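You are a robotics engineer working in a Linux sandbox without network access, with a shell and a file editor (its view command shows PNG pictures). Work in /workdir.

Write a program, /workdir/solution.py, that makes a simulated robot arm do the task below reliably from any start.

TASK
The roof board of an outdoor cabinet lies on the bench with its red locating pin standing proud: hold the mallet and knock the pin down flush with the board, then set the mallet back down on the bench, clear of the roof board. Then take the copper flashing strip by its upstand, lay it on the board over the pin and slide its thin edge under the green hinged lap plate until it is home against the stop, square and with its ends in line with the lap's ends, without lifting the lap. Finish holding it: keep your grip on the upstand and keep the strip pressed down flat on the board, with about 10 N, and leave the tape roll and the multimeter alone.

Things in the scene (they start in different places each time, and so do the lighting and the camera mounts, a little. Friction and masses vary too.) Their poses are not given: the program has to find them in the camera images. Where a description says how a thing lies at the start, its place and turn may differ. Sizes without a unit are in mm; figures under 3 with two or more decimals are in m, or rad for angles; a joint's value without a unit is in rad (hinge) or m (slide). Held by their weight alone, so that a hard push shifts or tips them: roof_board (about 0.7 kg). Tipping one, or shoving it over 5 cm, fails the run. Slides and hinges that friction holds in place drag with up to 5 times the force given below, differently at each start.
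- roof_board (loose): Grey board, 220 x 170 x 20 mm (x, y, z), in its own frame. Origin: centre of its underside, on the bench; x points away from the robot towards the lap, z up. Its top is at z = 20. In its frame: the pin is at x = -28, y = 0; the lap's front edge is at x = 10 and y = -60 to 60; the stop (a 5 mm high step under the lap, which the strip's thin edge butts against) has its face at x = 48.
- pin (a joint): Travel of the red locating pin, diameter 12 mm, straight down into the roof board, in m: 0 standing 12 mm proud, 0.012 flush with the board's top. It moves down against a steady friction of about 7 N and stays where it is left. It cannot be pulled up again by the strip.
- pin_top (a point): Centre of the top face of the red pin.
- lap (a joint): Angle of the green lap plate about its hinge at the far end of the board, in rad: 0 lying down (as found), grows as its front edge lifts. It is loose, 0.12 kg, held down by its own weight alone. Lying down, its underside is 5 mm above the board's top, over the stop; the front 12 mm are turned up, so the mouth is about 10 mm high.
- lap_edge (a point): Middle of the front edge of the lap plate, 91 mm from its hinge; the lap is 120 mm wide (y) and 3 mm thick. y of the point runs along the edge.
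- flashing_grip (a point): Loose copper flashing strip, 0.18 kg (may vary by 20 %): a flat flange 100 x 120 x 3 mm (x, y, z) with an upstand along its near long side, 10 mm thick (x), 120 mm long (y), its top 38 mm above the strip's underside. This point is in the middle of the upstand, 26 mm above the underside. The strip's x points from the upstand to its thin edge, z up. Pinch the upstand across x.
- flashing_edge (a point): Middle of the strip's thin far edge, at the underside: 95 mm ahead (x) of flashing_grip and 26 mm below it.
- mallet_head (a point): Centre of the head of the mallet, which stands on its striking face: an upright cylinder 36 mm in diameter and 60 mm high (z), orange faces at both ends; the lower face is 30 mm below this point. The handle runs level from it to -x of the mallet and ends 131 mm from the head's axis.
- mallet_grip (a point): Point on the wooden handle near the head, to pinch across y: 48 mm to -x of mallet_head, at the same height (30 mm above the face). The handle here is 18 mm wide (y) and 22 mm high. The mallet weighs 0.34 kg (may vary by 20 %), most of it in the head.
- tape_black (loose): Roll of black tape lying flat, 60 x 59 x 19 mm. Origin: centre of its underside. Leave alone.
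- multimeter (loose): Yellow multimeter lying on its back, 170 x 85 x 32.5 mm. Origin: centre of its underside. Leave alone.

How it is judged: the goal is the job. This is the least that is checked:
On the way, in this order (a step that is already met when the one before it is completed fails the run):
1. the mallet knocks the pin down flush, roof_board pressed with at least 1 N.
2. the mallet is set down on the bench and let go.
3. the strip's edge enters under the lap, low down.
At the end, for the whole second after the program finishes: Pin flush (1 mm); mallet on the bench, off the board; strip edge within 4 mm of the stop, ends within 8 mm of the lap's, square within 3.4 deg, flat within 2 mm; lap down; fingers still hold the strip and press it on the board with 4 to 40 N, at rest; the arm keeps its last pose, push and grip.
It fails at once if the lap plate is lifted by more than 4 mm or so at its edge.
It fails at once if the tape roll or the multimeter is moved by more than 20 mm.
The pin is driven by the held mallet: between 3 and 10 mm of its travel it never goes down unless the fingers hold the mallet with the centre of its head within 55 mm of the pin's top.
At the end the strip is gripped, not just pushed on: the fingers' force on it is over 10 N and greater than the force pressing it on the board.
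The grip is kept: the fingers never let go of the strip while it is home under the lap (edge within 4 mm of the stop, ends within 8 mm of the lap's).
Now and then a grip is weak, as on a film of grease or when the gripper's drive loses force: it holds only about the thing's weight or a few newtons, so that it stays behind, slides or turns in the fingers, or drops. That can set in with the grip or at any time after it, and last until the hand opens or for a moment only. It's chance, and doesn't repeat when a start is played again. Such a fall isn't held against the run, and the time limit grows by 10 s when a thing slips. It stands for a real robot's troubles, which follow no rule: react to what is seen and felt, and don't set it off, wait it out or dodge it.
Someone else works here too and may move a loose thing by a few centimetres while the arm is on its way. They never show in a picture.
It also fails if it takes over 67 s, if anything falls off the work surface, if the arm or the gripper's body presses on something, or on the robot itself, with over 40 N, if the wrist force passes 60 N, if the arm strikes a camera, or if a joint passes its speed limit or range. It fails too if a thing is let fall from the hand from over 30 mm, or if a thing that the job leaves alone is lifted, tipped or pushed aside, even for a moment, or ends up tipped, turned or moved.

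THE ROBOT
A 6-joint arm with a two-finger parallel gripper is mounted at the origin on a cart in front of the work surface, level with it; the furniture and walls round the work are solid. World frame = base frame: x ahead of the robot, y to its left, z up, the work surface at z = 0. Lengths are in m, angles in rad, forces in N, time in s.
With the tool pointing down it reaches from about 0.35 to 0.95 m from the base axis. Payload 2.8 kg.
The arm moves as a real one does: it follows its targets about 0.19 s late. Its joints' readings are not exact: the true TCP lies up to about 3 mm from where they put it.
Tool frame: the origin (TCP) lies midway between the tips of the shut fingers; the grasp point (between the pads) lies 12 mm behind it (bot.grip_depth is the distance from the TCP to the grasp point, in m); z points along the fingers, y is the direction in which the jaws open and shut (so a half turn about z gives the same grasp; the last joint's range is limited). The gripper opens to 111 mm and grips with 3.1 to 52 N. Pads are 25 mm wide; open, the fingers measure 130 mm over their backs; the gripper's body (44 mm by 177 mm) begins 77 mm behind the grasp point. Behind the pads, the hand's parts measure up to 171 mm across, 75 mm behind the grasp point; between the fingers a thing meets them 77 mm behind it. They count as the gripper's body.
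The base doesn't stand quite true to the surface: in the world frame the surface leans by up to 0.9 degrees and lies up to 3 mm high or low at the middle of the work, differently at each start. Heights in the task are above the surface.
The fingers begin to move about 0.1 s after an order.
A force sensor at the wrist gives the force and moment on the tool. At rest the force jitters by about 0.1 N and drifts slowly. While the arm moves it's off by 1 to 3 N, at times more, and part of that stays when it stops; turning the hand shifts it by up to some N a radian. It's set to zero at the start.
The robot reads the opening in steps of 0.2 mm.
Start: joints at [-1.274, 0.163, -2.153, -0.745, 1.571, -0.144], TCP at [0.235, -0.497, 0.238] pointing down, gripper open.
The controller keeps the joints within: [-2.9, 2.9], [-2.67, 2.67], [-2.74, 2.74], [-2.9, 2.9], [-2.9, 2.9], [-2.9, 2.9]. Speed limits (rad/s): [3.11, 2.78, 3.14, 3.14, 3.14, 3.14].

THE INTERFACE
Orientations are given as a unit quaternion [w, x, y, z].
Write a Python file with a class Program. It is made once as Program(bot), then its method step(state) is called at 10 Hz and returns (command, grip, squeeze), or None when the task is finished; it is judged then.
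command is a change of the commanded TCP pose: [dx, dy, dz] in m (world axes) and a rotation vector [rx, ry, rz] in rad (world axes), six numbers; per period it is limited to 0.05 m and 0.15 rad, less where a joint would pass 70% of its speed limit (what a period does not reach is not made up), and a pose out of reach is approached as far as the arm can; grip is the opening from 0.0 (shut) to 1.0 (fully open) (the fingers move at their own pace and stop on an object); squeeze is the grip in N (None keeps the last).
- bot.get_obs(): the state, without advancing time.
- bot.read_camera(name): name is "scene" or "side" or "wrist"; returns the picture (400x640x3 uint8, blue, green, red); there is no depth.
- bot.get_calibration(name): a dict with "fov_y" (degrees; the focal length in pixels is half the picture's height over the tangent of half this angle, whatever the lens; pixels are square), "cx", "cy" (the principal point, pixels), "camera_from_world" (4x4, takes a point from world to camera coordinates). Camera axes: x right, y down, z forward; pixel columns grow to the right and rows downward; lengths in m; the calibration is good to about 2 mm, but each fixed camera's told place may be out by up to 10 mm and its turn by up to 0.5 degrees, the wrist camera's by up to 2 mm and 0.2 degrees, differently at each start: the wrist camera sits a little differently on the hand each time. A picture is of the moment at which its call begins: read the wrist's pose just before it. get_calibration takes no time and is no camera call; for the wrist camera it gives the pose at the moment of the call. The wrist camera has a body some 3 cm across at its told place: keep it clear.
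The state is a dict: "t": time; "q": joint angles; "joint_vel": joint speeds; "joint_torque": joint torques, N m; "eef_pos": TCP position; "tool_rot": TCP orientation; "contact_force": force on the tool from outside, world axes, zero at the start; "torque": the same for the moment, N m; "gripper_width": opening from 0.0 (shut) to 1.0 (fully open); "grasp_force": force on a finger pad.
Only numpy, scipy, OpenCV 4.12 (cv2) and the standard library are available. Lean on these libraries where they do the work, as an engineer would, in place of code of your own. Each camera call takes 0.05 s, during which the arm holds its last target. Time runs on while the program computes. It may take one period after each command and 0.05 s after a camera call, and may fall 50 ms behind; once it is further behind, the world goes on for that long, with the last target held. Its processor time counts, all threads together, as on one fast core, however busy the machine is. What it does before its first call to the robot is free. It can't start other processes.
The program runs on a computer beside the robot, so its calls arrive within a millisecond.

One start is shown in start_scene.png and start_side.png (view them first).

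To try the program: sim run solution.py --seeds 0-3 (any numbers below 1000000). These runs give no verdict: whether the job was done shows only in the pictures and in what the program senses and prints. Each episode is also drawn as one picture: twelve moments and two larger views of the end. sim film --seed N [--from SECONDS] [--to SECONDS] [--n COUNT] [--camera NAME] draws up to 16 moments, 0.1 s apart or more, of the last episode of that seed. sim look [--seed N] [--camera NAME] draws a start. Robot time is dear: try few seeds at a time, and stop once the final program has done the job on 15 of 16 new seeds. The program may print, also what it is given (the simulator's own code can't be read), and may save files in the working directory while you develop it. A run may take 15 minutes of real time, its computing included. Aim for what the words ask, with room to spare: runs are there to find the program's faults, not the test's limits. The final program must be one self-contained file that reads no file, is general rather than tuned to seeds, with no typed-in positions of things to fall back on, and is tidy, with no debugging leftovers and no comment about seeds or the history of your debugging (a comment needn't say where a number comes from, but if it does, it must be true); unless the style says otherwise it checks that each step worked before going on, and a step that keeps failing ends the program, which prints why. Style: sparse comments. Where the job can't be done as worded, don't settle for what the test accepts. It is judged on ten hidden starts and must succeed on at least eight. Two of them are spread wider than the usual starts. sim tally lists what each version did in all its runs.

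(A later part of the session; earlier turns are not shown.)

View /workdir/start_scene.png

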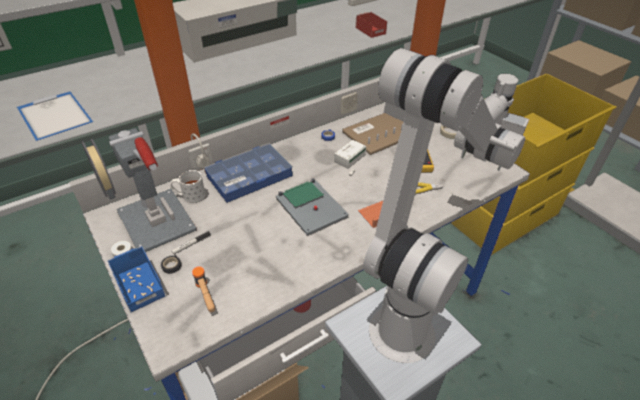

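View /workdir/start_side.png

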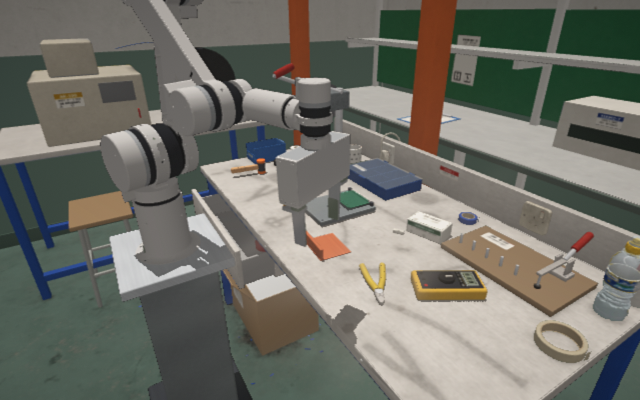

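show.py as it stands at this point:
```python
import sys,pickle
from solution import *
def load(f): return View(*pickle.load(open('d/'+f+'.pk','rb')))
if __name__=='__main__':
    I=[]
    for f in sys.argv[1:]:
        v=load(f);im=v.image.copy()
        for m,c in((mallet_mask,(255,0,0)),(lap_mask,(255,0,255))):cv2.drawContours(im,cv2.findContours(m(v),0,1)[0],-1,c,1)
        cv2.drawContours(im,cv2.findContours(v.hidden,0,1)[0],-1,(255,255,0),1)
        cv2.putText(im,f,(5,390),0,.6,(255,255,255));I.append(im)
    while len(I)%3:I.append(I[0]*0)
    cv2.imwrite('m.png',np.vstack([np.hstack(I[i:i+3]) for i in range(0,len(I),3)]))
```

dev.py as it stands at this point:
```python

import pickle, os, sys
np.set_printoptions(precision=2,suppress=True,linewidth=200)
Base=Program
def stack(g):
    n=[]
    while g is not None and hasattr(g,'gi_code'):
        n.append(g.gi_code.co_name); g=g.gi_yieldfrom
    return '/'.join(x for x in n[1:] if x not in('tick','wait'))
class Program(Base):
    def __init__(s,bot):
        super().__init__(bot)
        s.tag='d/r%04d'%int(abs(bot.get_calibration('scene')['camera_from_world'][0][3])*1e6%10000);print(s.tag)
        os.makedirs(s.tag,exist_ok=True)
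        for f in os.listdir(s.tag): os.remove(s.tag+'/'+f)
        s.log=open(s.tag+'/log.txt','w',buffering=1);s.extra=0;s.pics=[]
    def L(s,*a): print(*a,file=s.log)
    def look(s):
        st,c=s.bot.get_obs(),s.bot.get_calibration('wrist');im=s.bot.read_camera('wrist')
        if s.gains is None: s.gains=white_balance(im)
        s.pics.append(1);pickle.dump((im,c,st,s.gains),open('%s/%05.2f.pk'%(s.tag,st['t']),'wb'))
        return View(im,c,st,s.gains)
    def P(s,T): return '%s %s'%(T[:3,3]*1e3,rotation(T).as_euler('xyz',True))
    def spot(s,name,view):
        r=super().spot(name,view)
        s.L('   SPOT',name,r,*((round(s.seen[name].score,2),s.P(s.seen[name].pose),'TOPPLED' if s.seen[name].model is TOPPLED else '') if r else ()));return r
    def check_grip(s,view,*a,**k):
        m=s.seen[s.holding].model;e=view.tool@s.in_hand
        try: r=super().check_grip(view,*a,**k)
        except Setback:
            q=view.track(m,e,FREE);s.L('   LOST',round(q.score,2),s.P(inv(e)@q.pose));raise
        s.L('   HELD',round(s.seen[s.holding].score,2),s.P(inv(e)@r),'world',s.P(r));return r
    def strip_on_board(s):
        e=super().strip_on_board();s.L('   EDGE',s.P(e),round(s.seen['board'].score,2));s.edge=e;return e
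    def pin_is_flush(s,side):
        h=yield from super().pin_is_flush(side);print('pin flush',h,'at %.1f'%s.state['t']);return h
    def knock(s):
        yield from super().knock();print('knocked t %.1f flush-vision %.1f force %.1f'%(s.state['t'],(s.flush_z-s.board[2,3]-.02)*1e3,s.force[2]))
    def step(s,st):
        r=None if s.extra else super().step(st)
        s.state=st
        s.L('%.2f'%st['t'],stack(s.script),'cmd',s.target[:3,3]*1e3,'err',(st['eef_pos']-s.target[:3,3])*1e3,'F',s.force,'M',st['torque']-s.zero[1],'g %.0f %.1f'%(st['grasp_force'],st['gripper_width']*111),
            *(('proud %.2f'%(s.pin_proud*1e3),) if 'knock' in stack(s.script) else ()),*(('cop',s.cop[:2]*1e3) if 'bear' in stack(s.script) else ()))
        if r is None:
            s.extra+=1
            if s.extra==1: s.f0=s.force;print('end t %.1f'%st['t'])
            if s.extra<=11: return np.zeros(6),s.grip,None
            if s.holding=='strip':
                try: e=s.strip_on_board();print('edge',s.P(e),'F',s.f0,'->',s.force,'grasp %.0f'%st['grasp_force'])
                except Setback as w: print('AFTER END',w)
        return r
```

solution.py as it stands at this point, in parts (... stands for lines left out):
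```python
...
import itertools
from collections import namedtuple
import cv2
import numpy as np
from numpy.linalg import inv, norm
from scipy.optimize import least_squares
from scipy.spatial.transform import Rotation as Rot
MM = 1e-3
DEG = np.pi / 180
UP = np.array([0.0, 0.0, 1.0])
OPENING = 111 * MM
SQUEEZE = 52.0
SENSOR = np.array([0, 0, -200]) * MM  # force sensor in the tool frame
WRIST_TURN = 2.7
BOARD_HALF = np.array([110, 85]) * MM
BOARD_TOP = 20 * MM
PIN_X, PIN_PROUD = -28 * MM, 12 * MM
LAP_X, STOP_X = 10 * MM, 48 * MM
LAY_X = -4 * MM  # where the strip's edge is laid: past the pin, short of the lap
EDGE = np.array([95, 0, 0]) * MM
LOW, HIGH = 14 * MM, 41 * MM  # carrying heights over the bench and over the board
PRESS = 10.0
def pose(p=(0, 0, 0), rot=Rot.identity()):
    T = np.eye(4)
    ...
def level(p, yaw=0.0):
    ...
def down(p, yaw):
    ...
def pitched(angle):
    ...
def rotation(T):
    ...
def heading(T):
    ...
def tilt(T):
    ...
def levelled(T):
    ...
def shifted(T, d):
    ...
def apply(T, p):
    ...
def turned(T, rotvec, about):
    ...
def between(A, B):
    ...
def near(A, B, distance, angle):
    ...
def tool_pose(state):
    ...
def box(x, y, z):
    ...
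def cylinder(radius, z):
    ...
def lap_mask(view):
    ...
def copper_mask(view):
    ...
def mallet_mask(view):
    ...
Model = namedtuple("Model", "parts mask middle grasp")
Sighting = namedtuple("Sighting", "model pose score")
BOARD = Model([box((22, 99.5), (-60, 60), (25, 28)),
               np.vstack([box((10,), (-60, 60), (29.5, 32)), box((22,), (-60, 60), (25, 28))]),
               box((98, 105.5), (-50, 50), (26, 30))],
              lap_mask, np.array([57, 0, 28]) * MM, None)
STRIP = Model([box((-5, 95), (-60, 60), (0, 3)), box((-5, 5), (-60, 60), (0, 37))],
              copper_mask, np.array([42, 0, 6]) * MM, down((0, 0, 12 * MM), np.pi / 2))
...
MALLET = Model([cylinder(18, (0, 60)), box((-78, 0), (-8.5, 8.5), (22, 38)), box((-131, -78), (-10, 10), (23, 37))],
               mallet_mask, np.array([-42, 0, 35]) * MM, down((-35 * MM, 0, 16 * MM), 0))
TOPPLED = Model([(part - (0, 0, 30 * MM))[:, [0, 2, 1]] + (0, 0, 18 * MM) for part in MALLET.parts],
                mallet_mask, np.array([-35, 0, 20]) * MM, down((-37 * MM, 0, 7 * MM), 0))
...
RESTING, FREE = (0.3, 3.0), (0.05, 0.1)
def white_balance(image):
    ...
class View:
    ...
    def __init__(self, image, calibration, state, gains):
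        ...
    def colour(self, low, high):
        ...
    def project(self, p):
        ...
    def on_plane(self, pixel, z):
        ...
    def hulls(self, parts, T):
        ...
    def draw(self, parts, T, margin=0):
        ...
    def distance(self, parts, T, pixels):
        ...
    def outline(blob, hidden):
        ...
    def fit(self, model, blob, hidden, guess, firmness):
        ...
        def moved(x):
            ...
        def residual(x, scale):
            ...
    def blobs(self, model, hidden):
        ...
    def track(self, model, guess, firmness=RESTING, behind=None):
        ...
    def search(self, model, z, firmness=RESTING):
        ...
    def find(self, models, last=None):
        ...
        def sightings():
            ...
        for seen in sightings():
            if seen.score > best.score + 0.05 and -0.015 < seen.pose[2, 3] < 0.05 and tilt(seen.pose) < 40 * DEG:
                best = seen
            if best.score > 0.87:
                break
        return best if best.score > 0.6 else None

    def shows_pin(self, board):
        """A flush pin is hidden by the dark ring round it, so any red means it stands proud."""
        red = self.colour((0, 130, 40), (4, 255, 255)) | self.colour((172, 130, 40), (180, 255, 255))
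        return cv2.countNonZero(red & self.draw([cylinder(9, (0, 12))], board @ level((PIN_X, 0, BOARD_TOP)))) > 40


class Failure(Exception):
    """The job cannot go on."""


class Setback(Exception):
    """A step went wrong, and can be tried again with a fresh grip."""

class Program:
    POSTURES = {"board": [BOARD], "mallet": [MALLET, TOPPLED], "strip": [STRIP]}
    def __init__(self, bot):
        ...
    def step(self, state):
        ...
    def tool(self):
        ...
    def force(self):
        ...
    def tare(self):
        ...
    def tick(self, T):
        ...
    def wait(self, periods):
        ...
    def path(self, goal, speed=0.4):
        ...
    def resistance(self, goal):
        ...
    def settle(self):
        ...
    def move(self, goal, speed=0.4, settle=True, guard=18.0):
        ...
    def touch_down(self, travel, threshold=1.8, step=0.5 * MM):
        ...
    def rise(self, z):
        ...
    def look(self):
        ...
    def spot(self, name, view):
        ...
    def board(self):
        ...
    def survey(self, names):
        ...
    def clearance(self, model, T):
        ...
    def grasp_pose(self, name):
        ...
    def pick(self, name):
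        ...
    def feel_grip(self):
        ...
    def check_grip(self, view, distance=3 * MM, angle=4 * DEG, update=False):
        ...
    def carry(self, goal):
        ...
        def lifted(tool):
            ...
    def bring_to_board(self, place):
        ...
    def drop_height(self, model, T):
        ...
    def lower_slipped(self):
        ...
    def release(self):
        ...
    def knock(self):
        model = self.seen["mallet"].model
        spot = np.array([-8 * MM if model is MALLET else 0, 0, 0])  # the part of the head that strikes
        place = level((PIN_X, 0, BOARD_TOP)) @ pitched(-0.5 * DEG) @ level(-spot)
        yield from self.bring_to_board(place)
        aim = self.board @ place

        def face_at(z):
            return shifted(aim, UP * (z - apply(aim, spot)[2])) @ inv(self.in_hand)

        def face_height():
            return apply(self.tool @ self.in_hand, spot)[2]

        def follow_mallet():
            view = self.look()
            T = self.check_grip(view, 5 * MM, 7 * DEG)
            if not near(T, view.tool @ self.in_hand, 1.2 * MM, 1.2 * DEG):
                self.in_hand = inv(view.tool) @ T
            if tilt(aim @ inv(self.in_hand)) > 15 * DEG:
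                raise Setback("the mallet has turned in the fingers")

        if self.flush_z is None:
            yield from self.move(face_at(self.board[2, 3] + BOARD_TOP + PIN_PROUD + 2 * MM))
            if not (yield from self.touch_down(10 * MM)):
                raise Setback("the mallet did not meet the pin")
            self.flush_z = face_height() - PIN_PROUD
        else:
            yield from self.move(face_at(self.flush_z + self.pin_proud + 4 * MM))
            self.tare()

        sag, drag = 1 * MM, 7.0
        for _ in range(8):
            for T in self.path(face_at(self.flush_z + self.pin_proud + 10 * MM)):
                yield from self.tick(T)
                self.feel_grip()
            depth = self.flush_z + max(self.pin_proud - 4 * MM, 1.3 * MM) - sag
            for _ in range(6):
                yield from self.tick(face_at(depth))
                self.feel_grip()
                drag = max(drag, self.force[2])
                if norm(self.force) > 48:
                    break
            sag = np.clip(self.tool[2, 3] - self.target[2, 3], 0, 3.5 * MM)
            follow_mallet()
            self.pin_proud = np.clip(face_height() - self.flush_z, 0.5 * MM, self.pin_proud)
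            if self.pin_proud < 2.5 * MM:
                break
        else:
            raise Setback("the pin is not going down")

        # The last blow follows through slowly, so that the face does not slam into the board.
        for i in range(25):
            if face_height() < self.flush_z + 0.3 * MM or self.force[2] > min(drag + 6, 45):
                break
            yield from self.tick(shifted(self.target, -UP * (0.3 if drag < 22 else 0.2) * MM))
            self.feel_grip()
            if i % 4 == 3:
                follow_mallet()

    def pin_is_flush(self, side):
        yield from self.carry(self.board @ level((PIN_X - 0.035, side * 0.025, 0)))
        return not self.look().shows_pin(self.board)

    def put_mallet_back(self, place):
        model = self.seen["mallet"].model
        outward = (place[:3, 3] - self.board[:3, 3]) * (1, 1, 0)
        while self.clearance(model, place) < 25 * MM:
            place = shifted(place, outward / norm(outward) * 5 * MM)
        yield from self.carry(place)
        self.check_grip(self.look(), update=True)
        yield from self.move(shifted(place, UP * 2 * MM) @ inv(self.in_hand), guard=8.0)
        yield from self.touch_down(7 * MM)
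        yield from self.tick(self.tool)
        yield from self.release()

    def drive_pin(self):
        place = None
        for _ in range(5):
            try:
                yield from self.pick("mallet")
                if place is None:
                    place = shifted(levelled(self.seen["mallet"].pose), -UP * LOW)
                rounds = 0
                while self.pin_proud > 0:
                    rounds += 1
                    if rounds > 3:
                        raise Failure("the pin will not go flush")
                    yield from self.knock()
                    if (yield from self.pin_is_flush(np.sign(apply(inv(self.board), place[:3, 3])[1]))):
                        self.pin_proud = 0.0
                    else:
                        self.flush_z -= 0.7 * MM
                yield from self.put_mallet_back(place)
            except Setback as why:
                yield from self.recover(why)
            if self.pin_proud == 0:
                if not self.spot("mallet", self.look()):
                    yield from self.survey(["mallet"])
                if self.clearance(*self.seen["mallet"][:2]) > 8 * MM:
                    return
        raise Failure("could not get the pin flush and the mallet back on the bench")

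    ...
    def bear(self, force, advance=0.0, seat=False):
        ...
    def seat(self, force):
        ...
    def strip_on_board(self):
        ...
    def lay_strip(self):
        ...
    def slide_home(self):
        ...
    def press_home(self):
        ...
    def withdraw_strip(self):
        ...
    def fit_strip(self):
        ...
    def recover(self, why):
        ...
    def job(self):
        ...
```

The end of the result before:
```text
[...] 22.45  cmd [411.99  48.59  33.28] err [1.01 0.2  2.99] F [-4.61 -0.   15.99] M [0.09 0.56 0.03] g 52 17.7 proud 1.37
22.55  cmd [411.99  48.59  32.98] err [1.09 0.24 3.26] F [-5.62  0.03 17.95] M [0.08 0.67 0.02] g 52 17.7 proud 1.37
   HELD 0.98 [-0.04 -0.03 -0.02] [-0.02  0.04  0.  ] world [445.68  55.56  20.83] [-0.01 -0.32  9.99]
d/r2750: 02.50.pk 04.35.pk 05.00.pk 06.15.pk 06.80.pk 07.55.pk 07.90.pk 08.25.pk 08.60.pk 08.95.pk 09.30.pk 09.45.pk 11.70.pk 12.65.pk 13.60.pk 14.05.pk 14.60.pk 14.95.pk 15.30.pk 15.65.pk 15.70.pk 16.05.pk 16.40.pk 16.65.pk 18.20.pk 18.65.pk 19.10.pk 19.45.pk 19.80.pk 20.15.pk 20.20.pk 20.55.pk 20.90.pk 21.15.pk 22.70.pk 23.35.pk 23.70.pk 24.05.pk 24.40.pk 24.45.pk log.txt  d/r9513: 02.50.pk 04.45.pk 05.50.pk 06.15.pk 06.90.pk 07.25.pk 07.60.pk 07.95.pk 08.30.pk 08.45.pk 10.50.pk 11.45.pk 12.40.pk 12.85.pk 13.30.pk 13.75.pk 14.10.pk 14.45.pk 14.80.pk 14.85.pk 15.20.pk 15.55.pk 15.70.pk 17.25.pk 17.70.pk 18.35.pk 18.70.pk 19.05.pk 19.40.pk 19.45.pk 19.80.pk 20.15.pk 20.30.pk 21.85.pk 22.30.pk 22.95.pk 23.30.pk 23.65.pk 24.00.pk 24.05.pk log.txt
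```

```bash
cd /workdir; cat > t6.py <<'E'
from show import *
I=[]
for f in sys.argv[1:]:
    v=load(f);B=v.search(BOARD,0) 
    if B.pose is None or B.score<.8:
        B=max((v.track(BOARD,level(p,y)) for p,y in (((.4655,.0588,0),.175),((.562,.0065,0),-.166))),key=lambda s:s.score)
    u=v.project(apply(B.pose,(PIN_X,0,.02))).astype(int);print(f,B.score,v.shows_pin(B.pose),v.hsv[u[1],u[0]])
    I.append(cv2.resize(v.image[u[1]-30:u[1]+50,u[0]-40:u[0]+40],None,fx=4,fy=4,interpolation=cv2.INTER_CUBIC))
cv2.imwrite('m.png',np.hstack(I))
E
python3 t6.py r9513/14.85 r9513/19.45 r9513/24.05 r2750/15.70 r2750/20.20 r2750/24.45; grep -B9 -A1 -n '^23.[0-2]' d/r2750/log.txt | cut -c1-170 | head -20
```

View /workdir/m.png

```text
r9513/14.85 0.9897589180713445 True [  0 187 181]
r9513/19.45 0.9900654109083755 True [  0 187 181]
r9513/24.05 0.9899233189146677 True [  0 189 181]
r2750/15.70 0.9818145682202126 True [  0 206 172]
r2750/20.20 0.9720742056443655 True [  0 203 172]
r2750/24.45 0.9852088746751949 True [  0 205 172]
243-22.20 drive_pin/knock/knock cmd [508.63  17.08  34.62] err [ 1.23 -0.85  8.36] F [-0.42  0.61  0.67] M [ 0.    0.02 -0.02] g 52 17.7 proud 1.13
244-22.30 drive_pin/knock/knock cmd [508.63  17.08  34.62] err [ 1.11 -0.85  8.11] F [-0.48  0.58 -0.26] M [-0.01  0.08  0.01] g 52 17.7 proud 1.13
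245-22.40 drive_pin/knock/knock cmd [508.63  17.08  34.62] err [ 0.45 -0.74  4.87] F [ 0.01 -0.07  0.91] M [0.01 0.01 0.02] g 52 17.7 proud 1.13
246-22.50 drive_pin/knock/knock cmd [508.63  17.08  34.62] err [-0.47 -0.66  1.51] F [-0.68  0.14 -0.78] M [-0.    0.05  0.  ] g 52 17.7 proud 1.13
247-22.60 drive_pin/knock/knock cmd [508.63  17.08  34.62] err [ 0.48 -0.79  1.3 ] F [-2.04  0.17  5.7 ] M [ 0.04  0.25 -0.  ] g 52 17.7 proud 1.13
248-   HELD 0.98 [ 0.07 -0.05  0.1 ] [-0.03 -0.03  0.08] world [542.93   9.37  19.04] [-0.06 -0.68 -9.81]
249-22.70 drive_pin/knock/knock cmd [508.63  17.08  34.32] err [ 0.52 -0.71  1.58] F [-1.3  -0.37  4.32] M [-0.15  0.12 -0.05] g 52 17.7 proud 1.13
250-22.85 drive_pin/knock/knock cmd [508.63  17.08  34.02] err [ 0.58 -0.71  1.94] F [-1.11 -0.23  2.82] M [-0.09  0.14 -0.01] g 52 17.7 proud 1.13
251-22.95 drive_pin/knock/knock cmd [508.63  17.08  33.72] err [ 0.72 -0.73  2.11] F [-2.97  0.56  9.06] M [-0.02  0.38 -0.01] g 52 17.7 proud 1.13
252:23.05 drive_pin/pin_is_flush/pin_is_flush/carry cmd [508.63  17.08  37.14] err [ 0.93 -0.67 -1.38] F [-4.84  0.47 14.13] M [-0.03  0.57 -0.01] g 52 17.7
253:23.15 drive_pin/pin_is_flush/pin_is_flush/carry cmd [508.63  17.08  45.39] err [ 0.97 -0.7  -9.71] F [-5.57  0.46 16.22] M [ 0.01  0.71 -0.02] g 52 17.7
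254:23.25 drive_pin/pin_is_flush/pin_is_flush/carry cmd [508.63  17.08  53.64] err [  0.99  -0.73 -17.89] F [-2.61  0.41  8.89] M [-0.01  0.3  -0.02] g 52 17.7
255-   HELD 0.98 [ 0.03  0.02 -0.1 ] [ 0.01 -0.   -0.06] world [542.01   9.59  19.78] [-0.02 -0.38 -9.95]
```

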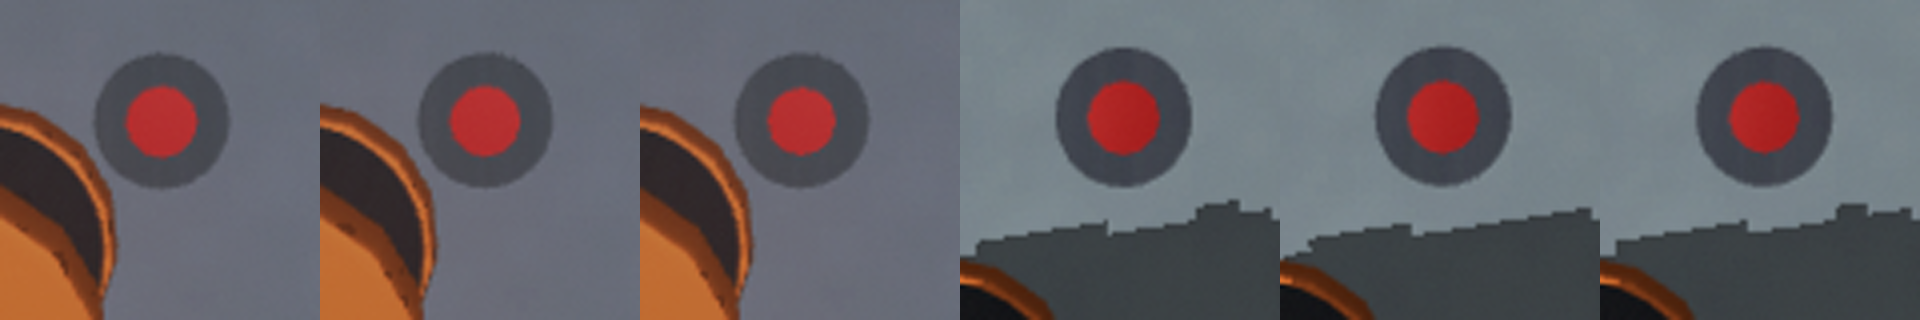

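```bash
cd /workdir; cat > e2.py <<'E'
exec(open('ed.py').read())
sub("    def shows_pin","class Failure",'''    def pin_height(self, board):
        """How proud the pin stands, from the length of its outline seen at a slant."""
        foot = board @ level((PIN_X, 0, BOARD_TOP))
        red = self.colour((0, 110, 15), (5, 255, 255)) | self.colour((170, 110, 15), (180, 255, 255))
        red &= self.draw([cylinder(11, (0, 14))], foot)
        if cv2.countNonZero(red) < 120:
            return 0.0  # right down, it is hidden by the dark ring round it
        pixels = self.outline(red, np.zeros_like(red))

        def residual(x):
            return self.distance([cylinder(x[2], (0, x[3]))], shifted(foot, (x[0] * MM, x[1] * MM, 0)), pixels)

        return abs(least_squares(residual, [0, 0, 6, 3], loss="soft_l1", max_nfev=25).x[3]) * MM


''')
sub("        for i in range(25):\n            if face_height","    def put_mallet_back",'''        for i in range(25):
            proud = face_height() - self.flush_z
            if self.force[2] > 45 or proud < -2 * MM or (proud < 0.7 * MM and self.force[2] > drag + 5):
                break
            yield from self.tick(shifted(self.target, -UP * (0.45 if drag < 22 else 0.3) * MM))
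            self.feel_grip()
            if i % 4 == 3:
                follow_mallet()

    def inspect_pin(self):
        yield from self.carry(self.board @ level((PIN_X - 0.005, -0.06, 0)))
        return self.look().pin_height(self.board)

''')
sub("                    if (yield from self.pin_is_flush","                yield from self.put_mallet_back",'''                    height = yield from self.inspect_pin()
                    if height < 1 * MM:
                        self.pin_proud = 0.0
                    else:
                        self.flush_z = max(self.flush_z - min(height, 1.5 * MM), self.board[2, 3] + BOARD_TOP - 3 * MM)
                        self.pin_proud = height
''')
rep("self.pin_proud - 4 * MM, 1.3 * MM)","self.pin_proud - 4 * MM, 1.2 * MM)")
open('solution.py','w').write(s)
s=open('dev.py').read()
sub("    def pin_is_flush","    def knock","""    def inspect_pin(s):
        h=yield from super().inspect_pin();print('pin seen %.2f at %.1f'%(h*1e3,s.state['t']));return h
""")
rep("force %.1f'%(s.state['t'],(s.flush_z-s.board[2,3]-.02)*1e3,s.force[2])","force %.1f proud %.2f'%(s.state['t'],(s.flush_z-s.board[2,3]-.02)*1e3,s.force[2],((s.tool@s.in_hand)[2,3]-s.flush_z)*1e3)")
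open('dev.py','w').write(s)
E
python3 e2.py; cat solution.py dev.py > run.py; sim run run.py --seeds 1-2
```

```text
seed 1: ran (40.05 s)
  peaks (forces smoothed over 0.04 s; joint_speed as a share of its limit): {'wrist_N': 22.7, 'joint_speed': 0.53}
  printed:
    d/r9513
    knocked t 13.3 flush-vision 0.5 force 19.3 proud 0.28
    pin seen 0.00 at 14.8
    23.9 s: the strip slipped in the fingers
    28.1 s: the strip slipped in the fingers
    32.5 s: the strip slipped in the fingers
    36.8 s: the strip slipped in the fingers
    Giving up: could not get the strip home
    end t 37.6
seed 2: ran (42.4 s)
  peaks (forces smoothed over 0.04 s; joint_speed as a share of its limit): {'wrist_N': 21.33, 'joint_speed': 0.54}; upsets: ['mallet was moved 19 mm at 3.6 s']
  printed:
    d/r2750
    knocked t 15.7 flush-vision -0.8 force 20.5 proud 0.50
    pin seen 0.00 at 17.1
    26.5 s: the strip slipped in the fingers
    30.7 s: the strip slipped in the fingers
    34.9 s: the strip slipped in the fingers
    39.1 s: the strip slipped in the fingers
    Giving up: could not get the strip home
    end t 40.0
seed 1 drawn, picture: /workdir/pics/film_11_1.png
seed 2 drawn, picture: /workdir/pics/film_11_2.png
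2 run
```

```bash
cd /workdir; sed -n '/^1[6-7]\.[0-9]* .*put_mallet/,/^25/p' d/r9513/log.txt | sed 's/drive_pin.//' | cut -c1-170; grep -e LOST -e 'SPOT strip' d/r2750/log.txt; ls d/r9513 d/r2750 | tr '\n' ' '
```

```text
16.05 put_mallet_back/carry cmd [388.4  252.69  29.89] err [  5.01 -59.49  23.38] F [-0.44  0.18 -0.25] M [ 0.08 -0.03  0.02] g 52 17.7
16.15 put_mallet_back/carry cmd [387.43 264.72  29.89] err [  2.99 -50.7   13.62] F [-0.65  0.5  -0.09] M [-0.03  0.    0.01] g 52 17.7
   HELD 0.98 [ 0.07 -0.02  0.22] [ 0.01 -0.01  0.02] world [419.69 246.36  18.43] [ 0.26  0.03 19.5 ]
16.25 put_mallet_back/carry cmd [387.1  268.81  29.89] err [  0.46 -34.6    5.22] F [-0.23  1.56 -1.87] M [ 0.03 -0.01  0.03] g 52 17.7
16.40 put_mallet_back/carry cmd [387.1  268.81  29.89] err [ -1.47 -12.79   2.4 ] F [-0.02  1.37  0.33] M [ 0.04 -0.02  0.03] g 52 17.7
16.50 put_mallet_back/carry cmd [387.1  268.81  29.89] err [-0.7  -5.62  2.3 ] F [-0.25  0.3  -0.32] M [ 0.02 -0.    0.01] g 52 17.7
   HELD 0.98 [ 0.05 -0.01  0.04] [-0.02 -0.09  0.03] world [418.99 279.3   15.46] [ 0.06 -0.29 20.76]
16.60 put_mallet_back/carry/settle cmd [387.1  268.81  29.89] err [-0.03 -2.35  2.3 ] F [ 0.01  0.43 -0.2 ] M [-0.01 -0.    0.03] g 52 17.7
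   HELD 0.99 [ 0.03 -0.   -0.18] [-0.   -0.2  -0.02] world [419.5  280.68  15.03] [ 0.04 -0.43 20.73]
16.75 put_mallet_back/move cmd [387.11 268.81  27.08] err [ 0.49 -0.96  4.88] F [-0.36  0.36  0.62] M [-0.02 -0.03  0.  ] g 52 17.7
16.90 put_mallet_back/move cmd [387.12 268.81  21.46] err [ 0.16 -0.8   9.33] F [0.35 0.08 0.14] M [-0.01 -0.    0.02] g 52 17.7
17.00 put_mallet_back/move cmd [387.13 268.81  18.65] err [-0.37 -0.88 10.14] F [0.12 0.26 1.19] M [-0.01 -0.03  0.01] g 52 17.7
17.10 put_mallet_back/move cmd [387.13 268.81  18.65] err [-1.1  -1.09  5.9 ] F [-0.02  0.59 -0.05] M [-0.03 -0.03 -0.  ] g 52 17.7
17.20 put_mallet_back/move cmd [387.13 268.81  18.65] err [-1.14 -1.1   1.73] F [ 0.12  0.77 -0.8 ] M [-0.02 -0.02  0.01] g 52 17.7
17.30 put_mallet_back/move cmd [387.13 268.81  18.65] err [-1.47 -1.22 -0.78] F [-0.03  0.13 -0.37] M [-0.01 -0.01 -0.  ] g 52 17.7
17.40 put_mallet_back/touch_down cmd [387.13 268.81  18.15] err [-0.83 -0.91 -0.  ] F [0. 0. 0.] M [0. 0. 0.] g 52 17.7
17.50 put_mallet_back/touch_down cmd [387.13 268.81  17.65] err [-0.4  -0.66  0.89] F [0.12 0.49 0.02] M [ 0.02 -0.    0.01] g 52 17.7
17.60 put_mallet_back/touch_down cmd [387.13 268.81  17.15] err [-0.01 -0.46  1.76] F [-0.1   0.41  0.41] M [-0.   -0.01 -0.  ] g 52 17.7
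17.70 put_mallet_back/touch_down cmd [387.13 268.81  16.65] err [ 0.45 -0.26  2.65] F [0.2  0.97 0.06] M [ 0.01 -0.    0.01] g 52 17.7
17.80 put_mallet_back/touch_down cmd [387.13 268.81  16.15] err [ 0.53 -0.2   2.73] F [-0.28  0.68  0.16] M [ 0.01  0.01 -0.01] g 52 17.7
17.90 put_mallet_back/touch_down cmd [387.13 268.81  15.65] err [ 0.26 -0.33  2.28] F [0.23 0.9  0.18] M [0.02 0.01 0.03] g 52 17.7
18.00 put_mallet_back/touch_down cmd [387.13 268.81  15.15] err [ 0.1  -0.45  1.97] F [-0.19  0.66  0.45] M [-0.01 -0.   -0.01] g 52 17.7
18.10 put_mallet_back cmd [387.27 268.42  16.66] err [0. 0. 0.] F [-0.58  0.15  3.31] M [-0.05  0.1   0.01] g 52 17.7
18.20 put_mallet_back/release cmd [387.27 268.42  16.66] err [ 0.29  0.13 -0.07] F [-1.41 -0.29  6.8 ] M [-0.08  0.2   0.01] g 52 17.7
18.30 put_mallet_back/release cmd [387.27 268.42  16.66] err [ 0.35  0.17 -0.07] F [-1.42 -0.3   5.95] M [-0.07  0.18  0.02] g 52 17.7
18.40 put_mallet_back/release cmd [387.27 268.42  16.66] err [ 0.33  0.11 -0.09] F [0.16 0.19 3.35] M [ 0.03 -0.11  0.01] g 0 25.4
18.50 put_mallet_back/release cmd [387.27 268.42  16.66] err [ 0.35  0.18 -0.05] F [-0.21  0.22  3.59] M [ 0.05 -0.1   0.01] g 0 37.1
   SPOT mallet True 0.98 [420.02 281.59  -0.59] [-0.03  0.39 20.77] 
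18.60 fit_strip/pick/rise/move cmd [387.27 268.42  21.29] err [ 0.36  0.15 -4.68] F [-0.33  0.35  3.48] M [ 0.04 -0.09  0.01] g 0 47.5
18.75 fit_strip/pick/rise/move cmd [387.27 268.42  33.91] err [  0.43   0.02 -17.32] F [-0.13  0.18  3.47] M [ 0.04 -0.11  0.03] g 0 49.7
18.85 fit_strip/pick/rise/move cmd [387.27 268.42  51.17] err [  1.33   0.44 -32.4 ] F [0.37 0.98 3.52] M [ 0.04 -0.1   0.01] g 0 50.0
18.95 fit_strip/pick/rise/move cmd [387.27 268.42  68.42] err [  1.11   0.31 -43.29] F [0.39 0.44 1.97] M [ 0.06 -0.08  0.  ] g 0 50.0
19.05 fit_strip/pick/rise/move cmd [387.27 268.42  81.05] err [  1.59   0.55 -42.48] F [-0.49  0.78  2.15] M [ 0.03 -0.09  0.02] g 0 50.0
19.15 fit_strip/pick/rise/move cmd [387.27 268.42  85.67] err [  2.79   1.11 -29.8 ] F [-0.31 -1.4   1.07] M [ 0.04 -0.1   0.02] g 0 50.0
19.25 fit_strip/pick/move cmd [386.97 265.66  85.67] err [  4.35   4.47 -12.93] F [ 1.47 -0.07  4.31] M [ 0.03 -0.07  0.03] g 0 50.0
19.35 fit_strip/pick/move cmd [386.1  257.45  85.67] err [ 6.15 13.11 -1.  ] F [-0.03  0.56  3.36] M [ 0.05 -0.11  0.  ] g 0 50.0
19.45 fit_strip/pick/move cmd [384.66 243.95  85.67] err [ 5.56 25.64  2.56] F [0.25 0.02 4.01] M [ 0.08 -0.1   0.  ] g 0 50.0
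19.55 fit_strip/pick/move cmd [382.69 225.44  85.67] err [ 3.67 38.84  0.45] F [-0.02  0.84  2.84] M [ 0.08 -0.09  0.02] g 0 50.0
19.65 fit_strip/pick/move cmd [380.22 202.3   85.67] err [ 2.24 50.39 -3.18] F [-1.49  0.37  3.23] M [ 0.08 -0.09  0.  ] g 0 50.0
19.75 fit_strip/pick/move cmd [377.31 174.98  85.67] err [ 3.88 62.82 -3.25] F [-0.36 -0.79  3.68] M [ 0.09 -0.1   0.  ] g 0 50.0
19.85 fit_strip/pick/move cmd [374.01 144.06  85.67] err [ 5.58 74.21 -3.01] F [-0.2   0.66  2.65] M [ 0.07 -0.11  0.02] g 0 50.0
19.95 fit_strip/pick/move cmd [370.4  110.16  85.67] err [ 6.96 84.47 -2.86] F [0.04 0.97 2.88] M [ 0.09 -0.1   0.01] g 0 50.0
20.05 fit_strip/pick/move cmd [366.54  73.97  85.67] err [ 8.43 93.01 -2.78] F [-1.79  1.27  3.46] M [ 0.06 -0.08  0.01] g 0 50.0
20.15 fit_strip/pick/move cmd [362.52  36.23  85.67] err [ 12.23 100.74  -3.43] F [-1.97  1.36  4.64] M [ 0.06 -0.08 -0.01] g 0 50.0
20.25 fit_strip/pick/move cmd [358.41  -2.3   85.67] err [ 21.65 107.53  -1.19] F [0.83 2.64 3.21] M [ 0.08 -0.08  0.02] g 0 50.0
20.35 fit_strip/pick/move cmd [354.31 -40.82  85.67] err [ 31.63 111.64   1.58] F [0.92 0.43 2.99] M [ 0.05 -0.1   0.01] g 0 50.0
20.45 fit_strip/pick/move cmd [350.29 -78.57  85.67] err [ 38.85 112.82   3.27] F [2.21 1.96 0.09] M [ 0.05 -0.14  0.02] g 0 50.0
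20.55 fit_strip/pick/move cmd [ 346.43 -114.76   85.67] err [ 43.17 111.37   4.24] F [-0.35  0.08  3.98] M [ 0.04 -0.13  0.01] g 0 50.0
20.65 fit_strip/pick/move cmd [ 342.82 -148.66   85.67] err [ 43.41 107.58   3.96] F [-0.59  0.47  2.4 ] M [ 0.02 -0.15  0.01] g 0 50.0
20.75 fit_strip/pick/move cmd [ 339.52 -179.58   85.67] err [ 39.94 102.94   2.43] F [-0.96  0.82  1.46] M [ 0.04 -0.09  0.02] g 0 50.0
20.85 fit_strip/pick/move cmd [ 336.61 -206.89   85.67] err [39.03 95.39  2.21] F [-0.94 -0.8   3.01] M [ 0.03 -0.11  0.01] g 0 50.0
20.95 fit_strip/pick/move cmd [ 334.14 -230.04   85.67] err [38.51 85.59  2.7 ] F [-0.67 -1.23  1.77] M [ 0.02 -0.1   0.03] g 0 50.0
21.05 fit_strip/pick/move cmd [ 332.17 -248.55   85.67] err [37.75 74.11  3.64] F [0.03 0.32 3.12] M [ 0.01 -0.11  0.01] g 0 50.0
21.15 fit_strip/pick/move cmd [ 330.73 -262.04   85.67] err [36.87 60.97  5.03] F [-0.05  0.83  1.49] M [ 0.03 -0.12  0.02] g 0 50.0
21.25 fit_strip/pick/move cmd [ 329.86 -270.26   85.67] err [35.59 46.92  5.85] F [-1.17 -0.75  1.75] M [ 0.03 -0.12  0.01] g 0 50.0
21.35 fit_strip/pick/move cmd [ 329.56 -273.01   85.67] err [33.76 32.36  5.71] F [-1.11  0.26  2.98] M [ 0.02 -0.12  0.  ] g 0 50.0
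21.45 fit_strip/pick/move cmd [ 329.56 -273.01   85.67] err [32.21 20.13  5.51] F [-0.08 -0.58  3.8 ] M [ 0.02 -0.1   0.  ] g 0 50.0
21.55 fit_strip/pick/move cmd [ 329.56 -273.01   85.67] err [31.43 12.66  5.46] F [-0.91  0.97  3.5 ] M [ 0.04 -0.13 -0.01] g 0 50.0
21.65 fit_strip/pick/move cmd [ 329.56 -273.01   85.67] err [31.64  8.49  5.5 ] F [-0.08  0.76  3.39] M [ 0.03 -0.12  0.01] g 0 50.0
   SPOT strip True 0.99 [ 329.86 -271.49    0.01] [ -0.16   0.14 -10.81] 
21.75 fit_strip/pick/move cmd [ 359.84 -266.55   87.02] err [1.56 0.26 3.91] F [-0.32  0.42  3.32] M [ 0.04 -0.12 -0.01] g 0 50.0
21.90 fit_strip/pick/move cmd [ 355.46 -267.27   76.07] err [ 5.94 -0.08 14.49] F [-0.49  0.54  3.84] M [ 0.05 -0.12  0.01] g 0 50.0
22.00 fit_strip/pick/move cmd [ 349.14 -268.31   60.25] err [11.28  0.57 27.96] F [-0.59  0.85  2.57] M [ 0.09 -0.1   0.01] g 0 50.0
22.10 fit_strip/pick/move cmd [ 342.12 -269.47   42.69] err [18.86 -2.72 42.26] F [0.59 1.21 4.37] M [ 0.05 -0.16  0.  ] g 0 50.0
22.20 fit_strip/pick/move cmd [ 335.8  -270.51   26.87] err [20.91 -3.77 46.89] F [0.21 0.48 4.18] M [ 0.06 -0.12 -0.02] g 0 50.0
22.30 fit_strip/pick/move cmd [ 331.42 -271.23   15.92] err [18.95 -3.74 41.51] F [1.05 0.55 3.89] M [ 0.07 -0.12  0.  ] g 0 50.0
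22.40 fit_strip/pick/move cmd [ 329.86 -271.49   12.01] err [13.37 -3.8  27.61] F [-0.56  1.22  3.1 ] M [ 0.06 -0.12  0.01] g 0 50.0
22.50 fit_strip/pick/move cmd [ 329.86 -271.49   12.01] err [ 6.73 -3.55 11.91] F [-1.67 -0.38  3.59] M [ 0.05 -0.11  0.01] g 0 50.0
22.60 fit_strip/pick/move cmd [ 329.86 -271.49   12.01] err [ 2.12 -3.    1.54] F [-0.14  1.42  3.52] M [ 0.04 -0.11 -0.01] g 0 50.0
22.70 fit_strip/pick/move cmd [ 329.86 -271.49   12.01] err [ 0.67 -2.81 -1.65] F [-0.5   0.13  3.01] M [ 0.05 -0.11 -0.02] g 0 50.0
22.80 fit_strip/pick/move/settle cmd [ 329.86 -271.49   12.01] err [ 0.87 -3.16 -0.41] F [-0.35  0.83  3.61] M [ 0.06 -0.09  0.02] g 0 50.0
   SPOT strip True 0.93 [ 330.45 -270.86   -0.57] [  0.05  -0.04 -10.69] 
22.90 fit_strip/pick/move cmd [ 330.45 -270.86   11.43] err [ 0.3  -3.65  0.82] F [0.17 0.74 3.55] M [ 0.06 -0.1   0.  ] g 0 50.0
23.05 fit_strip/pick/move cmd [ 330.45 -270.86   11.43] err [ 0.25 -3.43  1.15] F [-0.24  1.04  3.14] M [ 0.05 -0.12  0.  ] g 0 50.0
23.15 fit_strip/pick/move cmd [ 330.45 -270.86   11.43] err [ 0.42 -3.59  1.47] F [-0.44  0.59  3.66] M [ 0.05 -0.1  -0.01] g 0 50.0
23.25 fit_strip/pick/move cmd [ 330.45 -270.86   11.43] err [ 0.36 -3.4   1.05] F [-0.25  0.52  3.48] M [ 0.05 -0.11  0.03] g 0 50.0
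23.35 fit_strip/pick cmd [ 330.45 -270.86   11.43] err [ 0.06 -3.01  0.33] F [-0.65  0.44  3.57] M [ 0.05 -0.1   0.  ] g 0 50.0
23.45 fit_strip/pick cmd [ 330.45 -270.86   11.43] err [-0.06 -2.88 -0.  ] F [-0.21  0.84  3.46] M [ 0.05 -0.1   0.02] g 0 50.0
23.55 fit_strip/pick cmd [ 330.45 -270.86   11.43] err [-0.09 -2.8  -0.07] F [-0.03  0.7   3.64] M [ 0.07 -0.11 -0.01] g 0 42.4
23.65 fit_strip/pick cmd [ 330.45 -270.86   11.43] err [-0.07 -2.84 -0.05] F [-0.36  0.54  3.39] M [ 0.05 -0.13 -0.01] g 0 30.5
23.75 fit_strip/pick cmd [ 330.45 -270.86   11.43] err [-0.07 -2.82 -0.07] F [-0.14  0.72  3.4 ] M [ 0.05 -0.11 -0.01] g 0 18.3
23.85 fit_strip/pick cmd [ 330.45 -270.86   11.43] err [-0.11 -2.8  -0.07] F [0.22 0.37 3.78] M [ 0.06 -0.14  0.01] g 52 9.7
   LOST 0.99 [ 1.72 -0.7  -9.02] [ 1.55 -4.72  0.73]
23.95 fit_strip/recover cmd [ 330.19 -273.46   11.37] err [0. 0. 0.] F [0.47 0.45 4.36] M [-0.06 -0.16 -0.01] g 52 9.7
24.10 fit_strip/recover cmd [ 330.19 -273.46   11.37] err [ 0.02 -0.01 -0.  ] F [ 0.27 -0.08  4.44] M [-0.05 -0.15  0.  ] g 52 9.7
24.20 fit_strip/recover cmd [ 330.19 -273.46   11.37] err [ 0.   -0.    0.01] F [0.03 0.68 5.01] M [ 0.05 -0.07 -0.01] g 52 9.7
24.30 fit_strip/recover cmd [ 330.19 -273.46   11.37] err [ 0.03 -0.02  0.02] F [0.18 0.59 5.16] M [ 0.06 -0.09 -0.  ] g 52 9.7
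24.40 fit_strip/recover/release cmd [ 330.19 -273.46   11.37] err [ 0.02 -0.02  0.01] F [0.16 0.71 4.82] M [ 0.05 -0.09 -0.02] g 52 9.7
24.55 fit_strip/recover/release cmd [ 330.19 -273.46   11.37] err [ 0.01 -0.01  0.  ] F [0.1  0.82 4.73] M [ 0.07 -0.08 -0.03] g 52 9.7
24.65 fit_strip/recover/release cmd [ 330.19 -273.46   11.37] err [ 0.07 -0.09 -0.3 ] F [-0.23  1.24  2.94] M [ 0.08 -0.11  0.  ] g 0 17.5
24.75 fit_strip/recover/release cmd [ 330.19 -273.46   11.37] err [ 0.51 -0.66 -0.36] F [0.29 1.24 2.88] M [ 0.07 -0.14 -0.  ] g 0 29.2
24.85 fit_strip/pick/rise/move cmd [ 330.19 -273.46   15.79] err [ 0.3  -1.25 -4.86] F [0.05 0.5  3.62] M [ 0.05 -0.1   0.02] g 0 41.3
24.95 fit_strip/pick/rise/move cmd [ 330.19 -273.46   27.85] err [ -0.03  -1.43 -17.15] F [-0.05  0.78  3.22] M [ 0.05 -0.12 -0.  ] g 0 48.9
25.05 fit_strip/pick/rise/move cmd [ 330.19 -273.46   44.33] err [ -0.9   -0.6  -34.08] F [-0.46  0.72  2.72] M [ 0.06 -0.09 -0.01] g 0 49.7
   SPOT strip True 0.96 [ 411.02 -174.17   -3.98] [ 0.02  0.02 -3.2 ] 
   SPOT strip True 0.99 [ 413.46 -172.27   -3.72] [-0.02 -0.01 -3.07] 
   SPOT strip True 0.92 [ 413.54 -172.03   -3.37] [ 0.12 -0.04 -2.94] 
   LOST 0.99 [  3.72  -1.33 -10.42] [ 2.06 -4.62  0.55]
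   SPOT strip True 0.98 [ 415.5  -172.23   -3.8 ] [ 0.01 -0.07 -2.95] 
   SPOT strip True 0.93 [ 415.58 -172.34   -3.29] [ 0.14 -0.   -2.8 ] 
   LOST 0.99 [ 3.49 -0.85 -9.67] [ 1.95 -4.27  0.53]
   SPOT strip True 0.98 [ 417.33 -172.51   -3.84] [ 0.02 -0.07 -2.84] 
   SPOT strip True 0.92 [ 417.44 -172.53   -3.33] [ 0.16 -0.01 -2.67] 
   LOST 0.99 [ 3.48 -0.85 -9.73] [ 1.91 -4.31  0.54]
   SPOT strip True 0.98 [ 419.24 -172.83   -3.76] [ 0.01 -0.06 -2.65] 
   SPOT strip True 0.93 [ 419.34 -172.69   -3.32] [ 0.11 -0.03 -2.54] 
   LOST 0.99 [  3.64  -1.11 -11.61] [ 1.5  -5.51  0.25]
d/r2750: 02.50.pk 04.35.pk 05.00.pk 06.15.pk 06.80.pk 07.55.pk 07.90.pk 08.25.pk 08.60.pk 08.95.pk 09.30.pk 09.55.pk 12.00.pk 12.95.pk 13.90.pk 14.85.pk 15.30.pk 15.95.pk 16.30.pk 16.65.pk 17.00.pk 17.15.pk 17.50.pk 17.85.pk 18.20.pk 18.55.pk 18.80.pk 20.75.pk 24.30.pk 25.45.pk 26.50.pk 26.95.pk 28.70.pk 29.65.pk 30.70.pk 31.15.pk 32.90.pk 33.85.pk 34.90.pk 35.35.pk 37.10.pk 38.05.pk 39.10.pk 39.55.pk log.txt  d/r9513: 02.50.pk 04.45.pk 05.50.pk 06.15.pk 06.90.pk 07.25.pk 07.60.pk 07.95.pk 08.30.pk 08.45.pk 10.50.pk 11.45.pk 12.40.pk 12.85.pk 13.30.pk 13.65.pk 14.00.pk 14.35.pk 14.70.pk 14.85.pk 15.20.pk 15.55.pk 15.90.pk 16.25.pk 16.60.pk 16.75.pk 18.60.pk 21.75.pk 22.90.pk 23.95.pk 24.40.pk 26.15.pk 27.10.pk 28.15.pk 28.60.pk 30.45.pk 31.40.pk 32.45.pk 32.90.pk 34.75.pk 35.70.pk 36.75.pk 37.20.pk log.txt
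```

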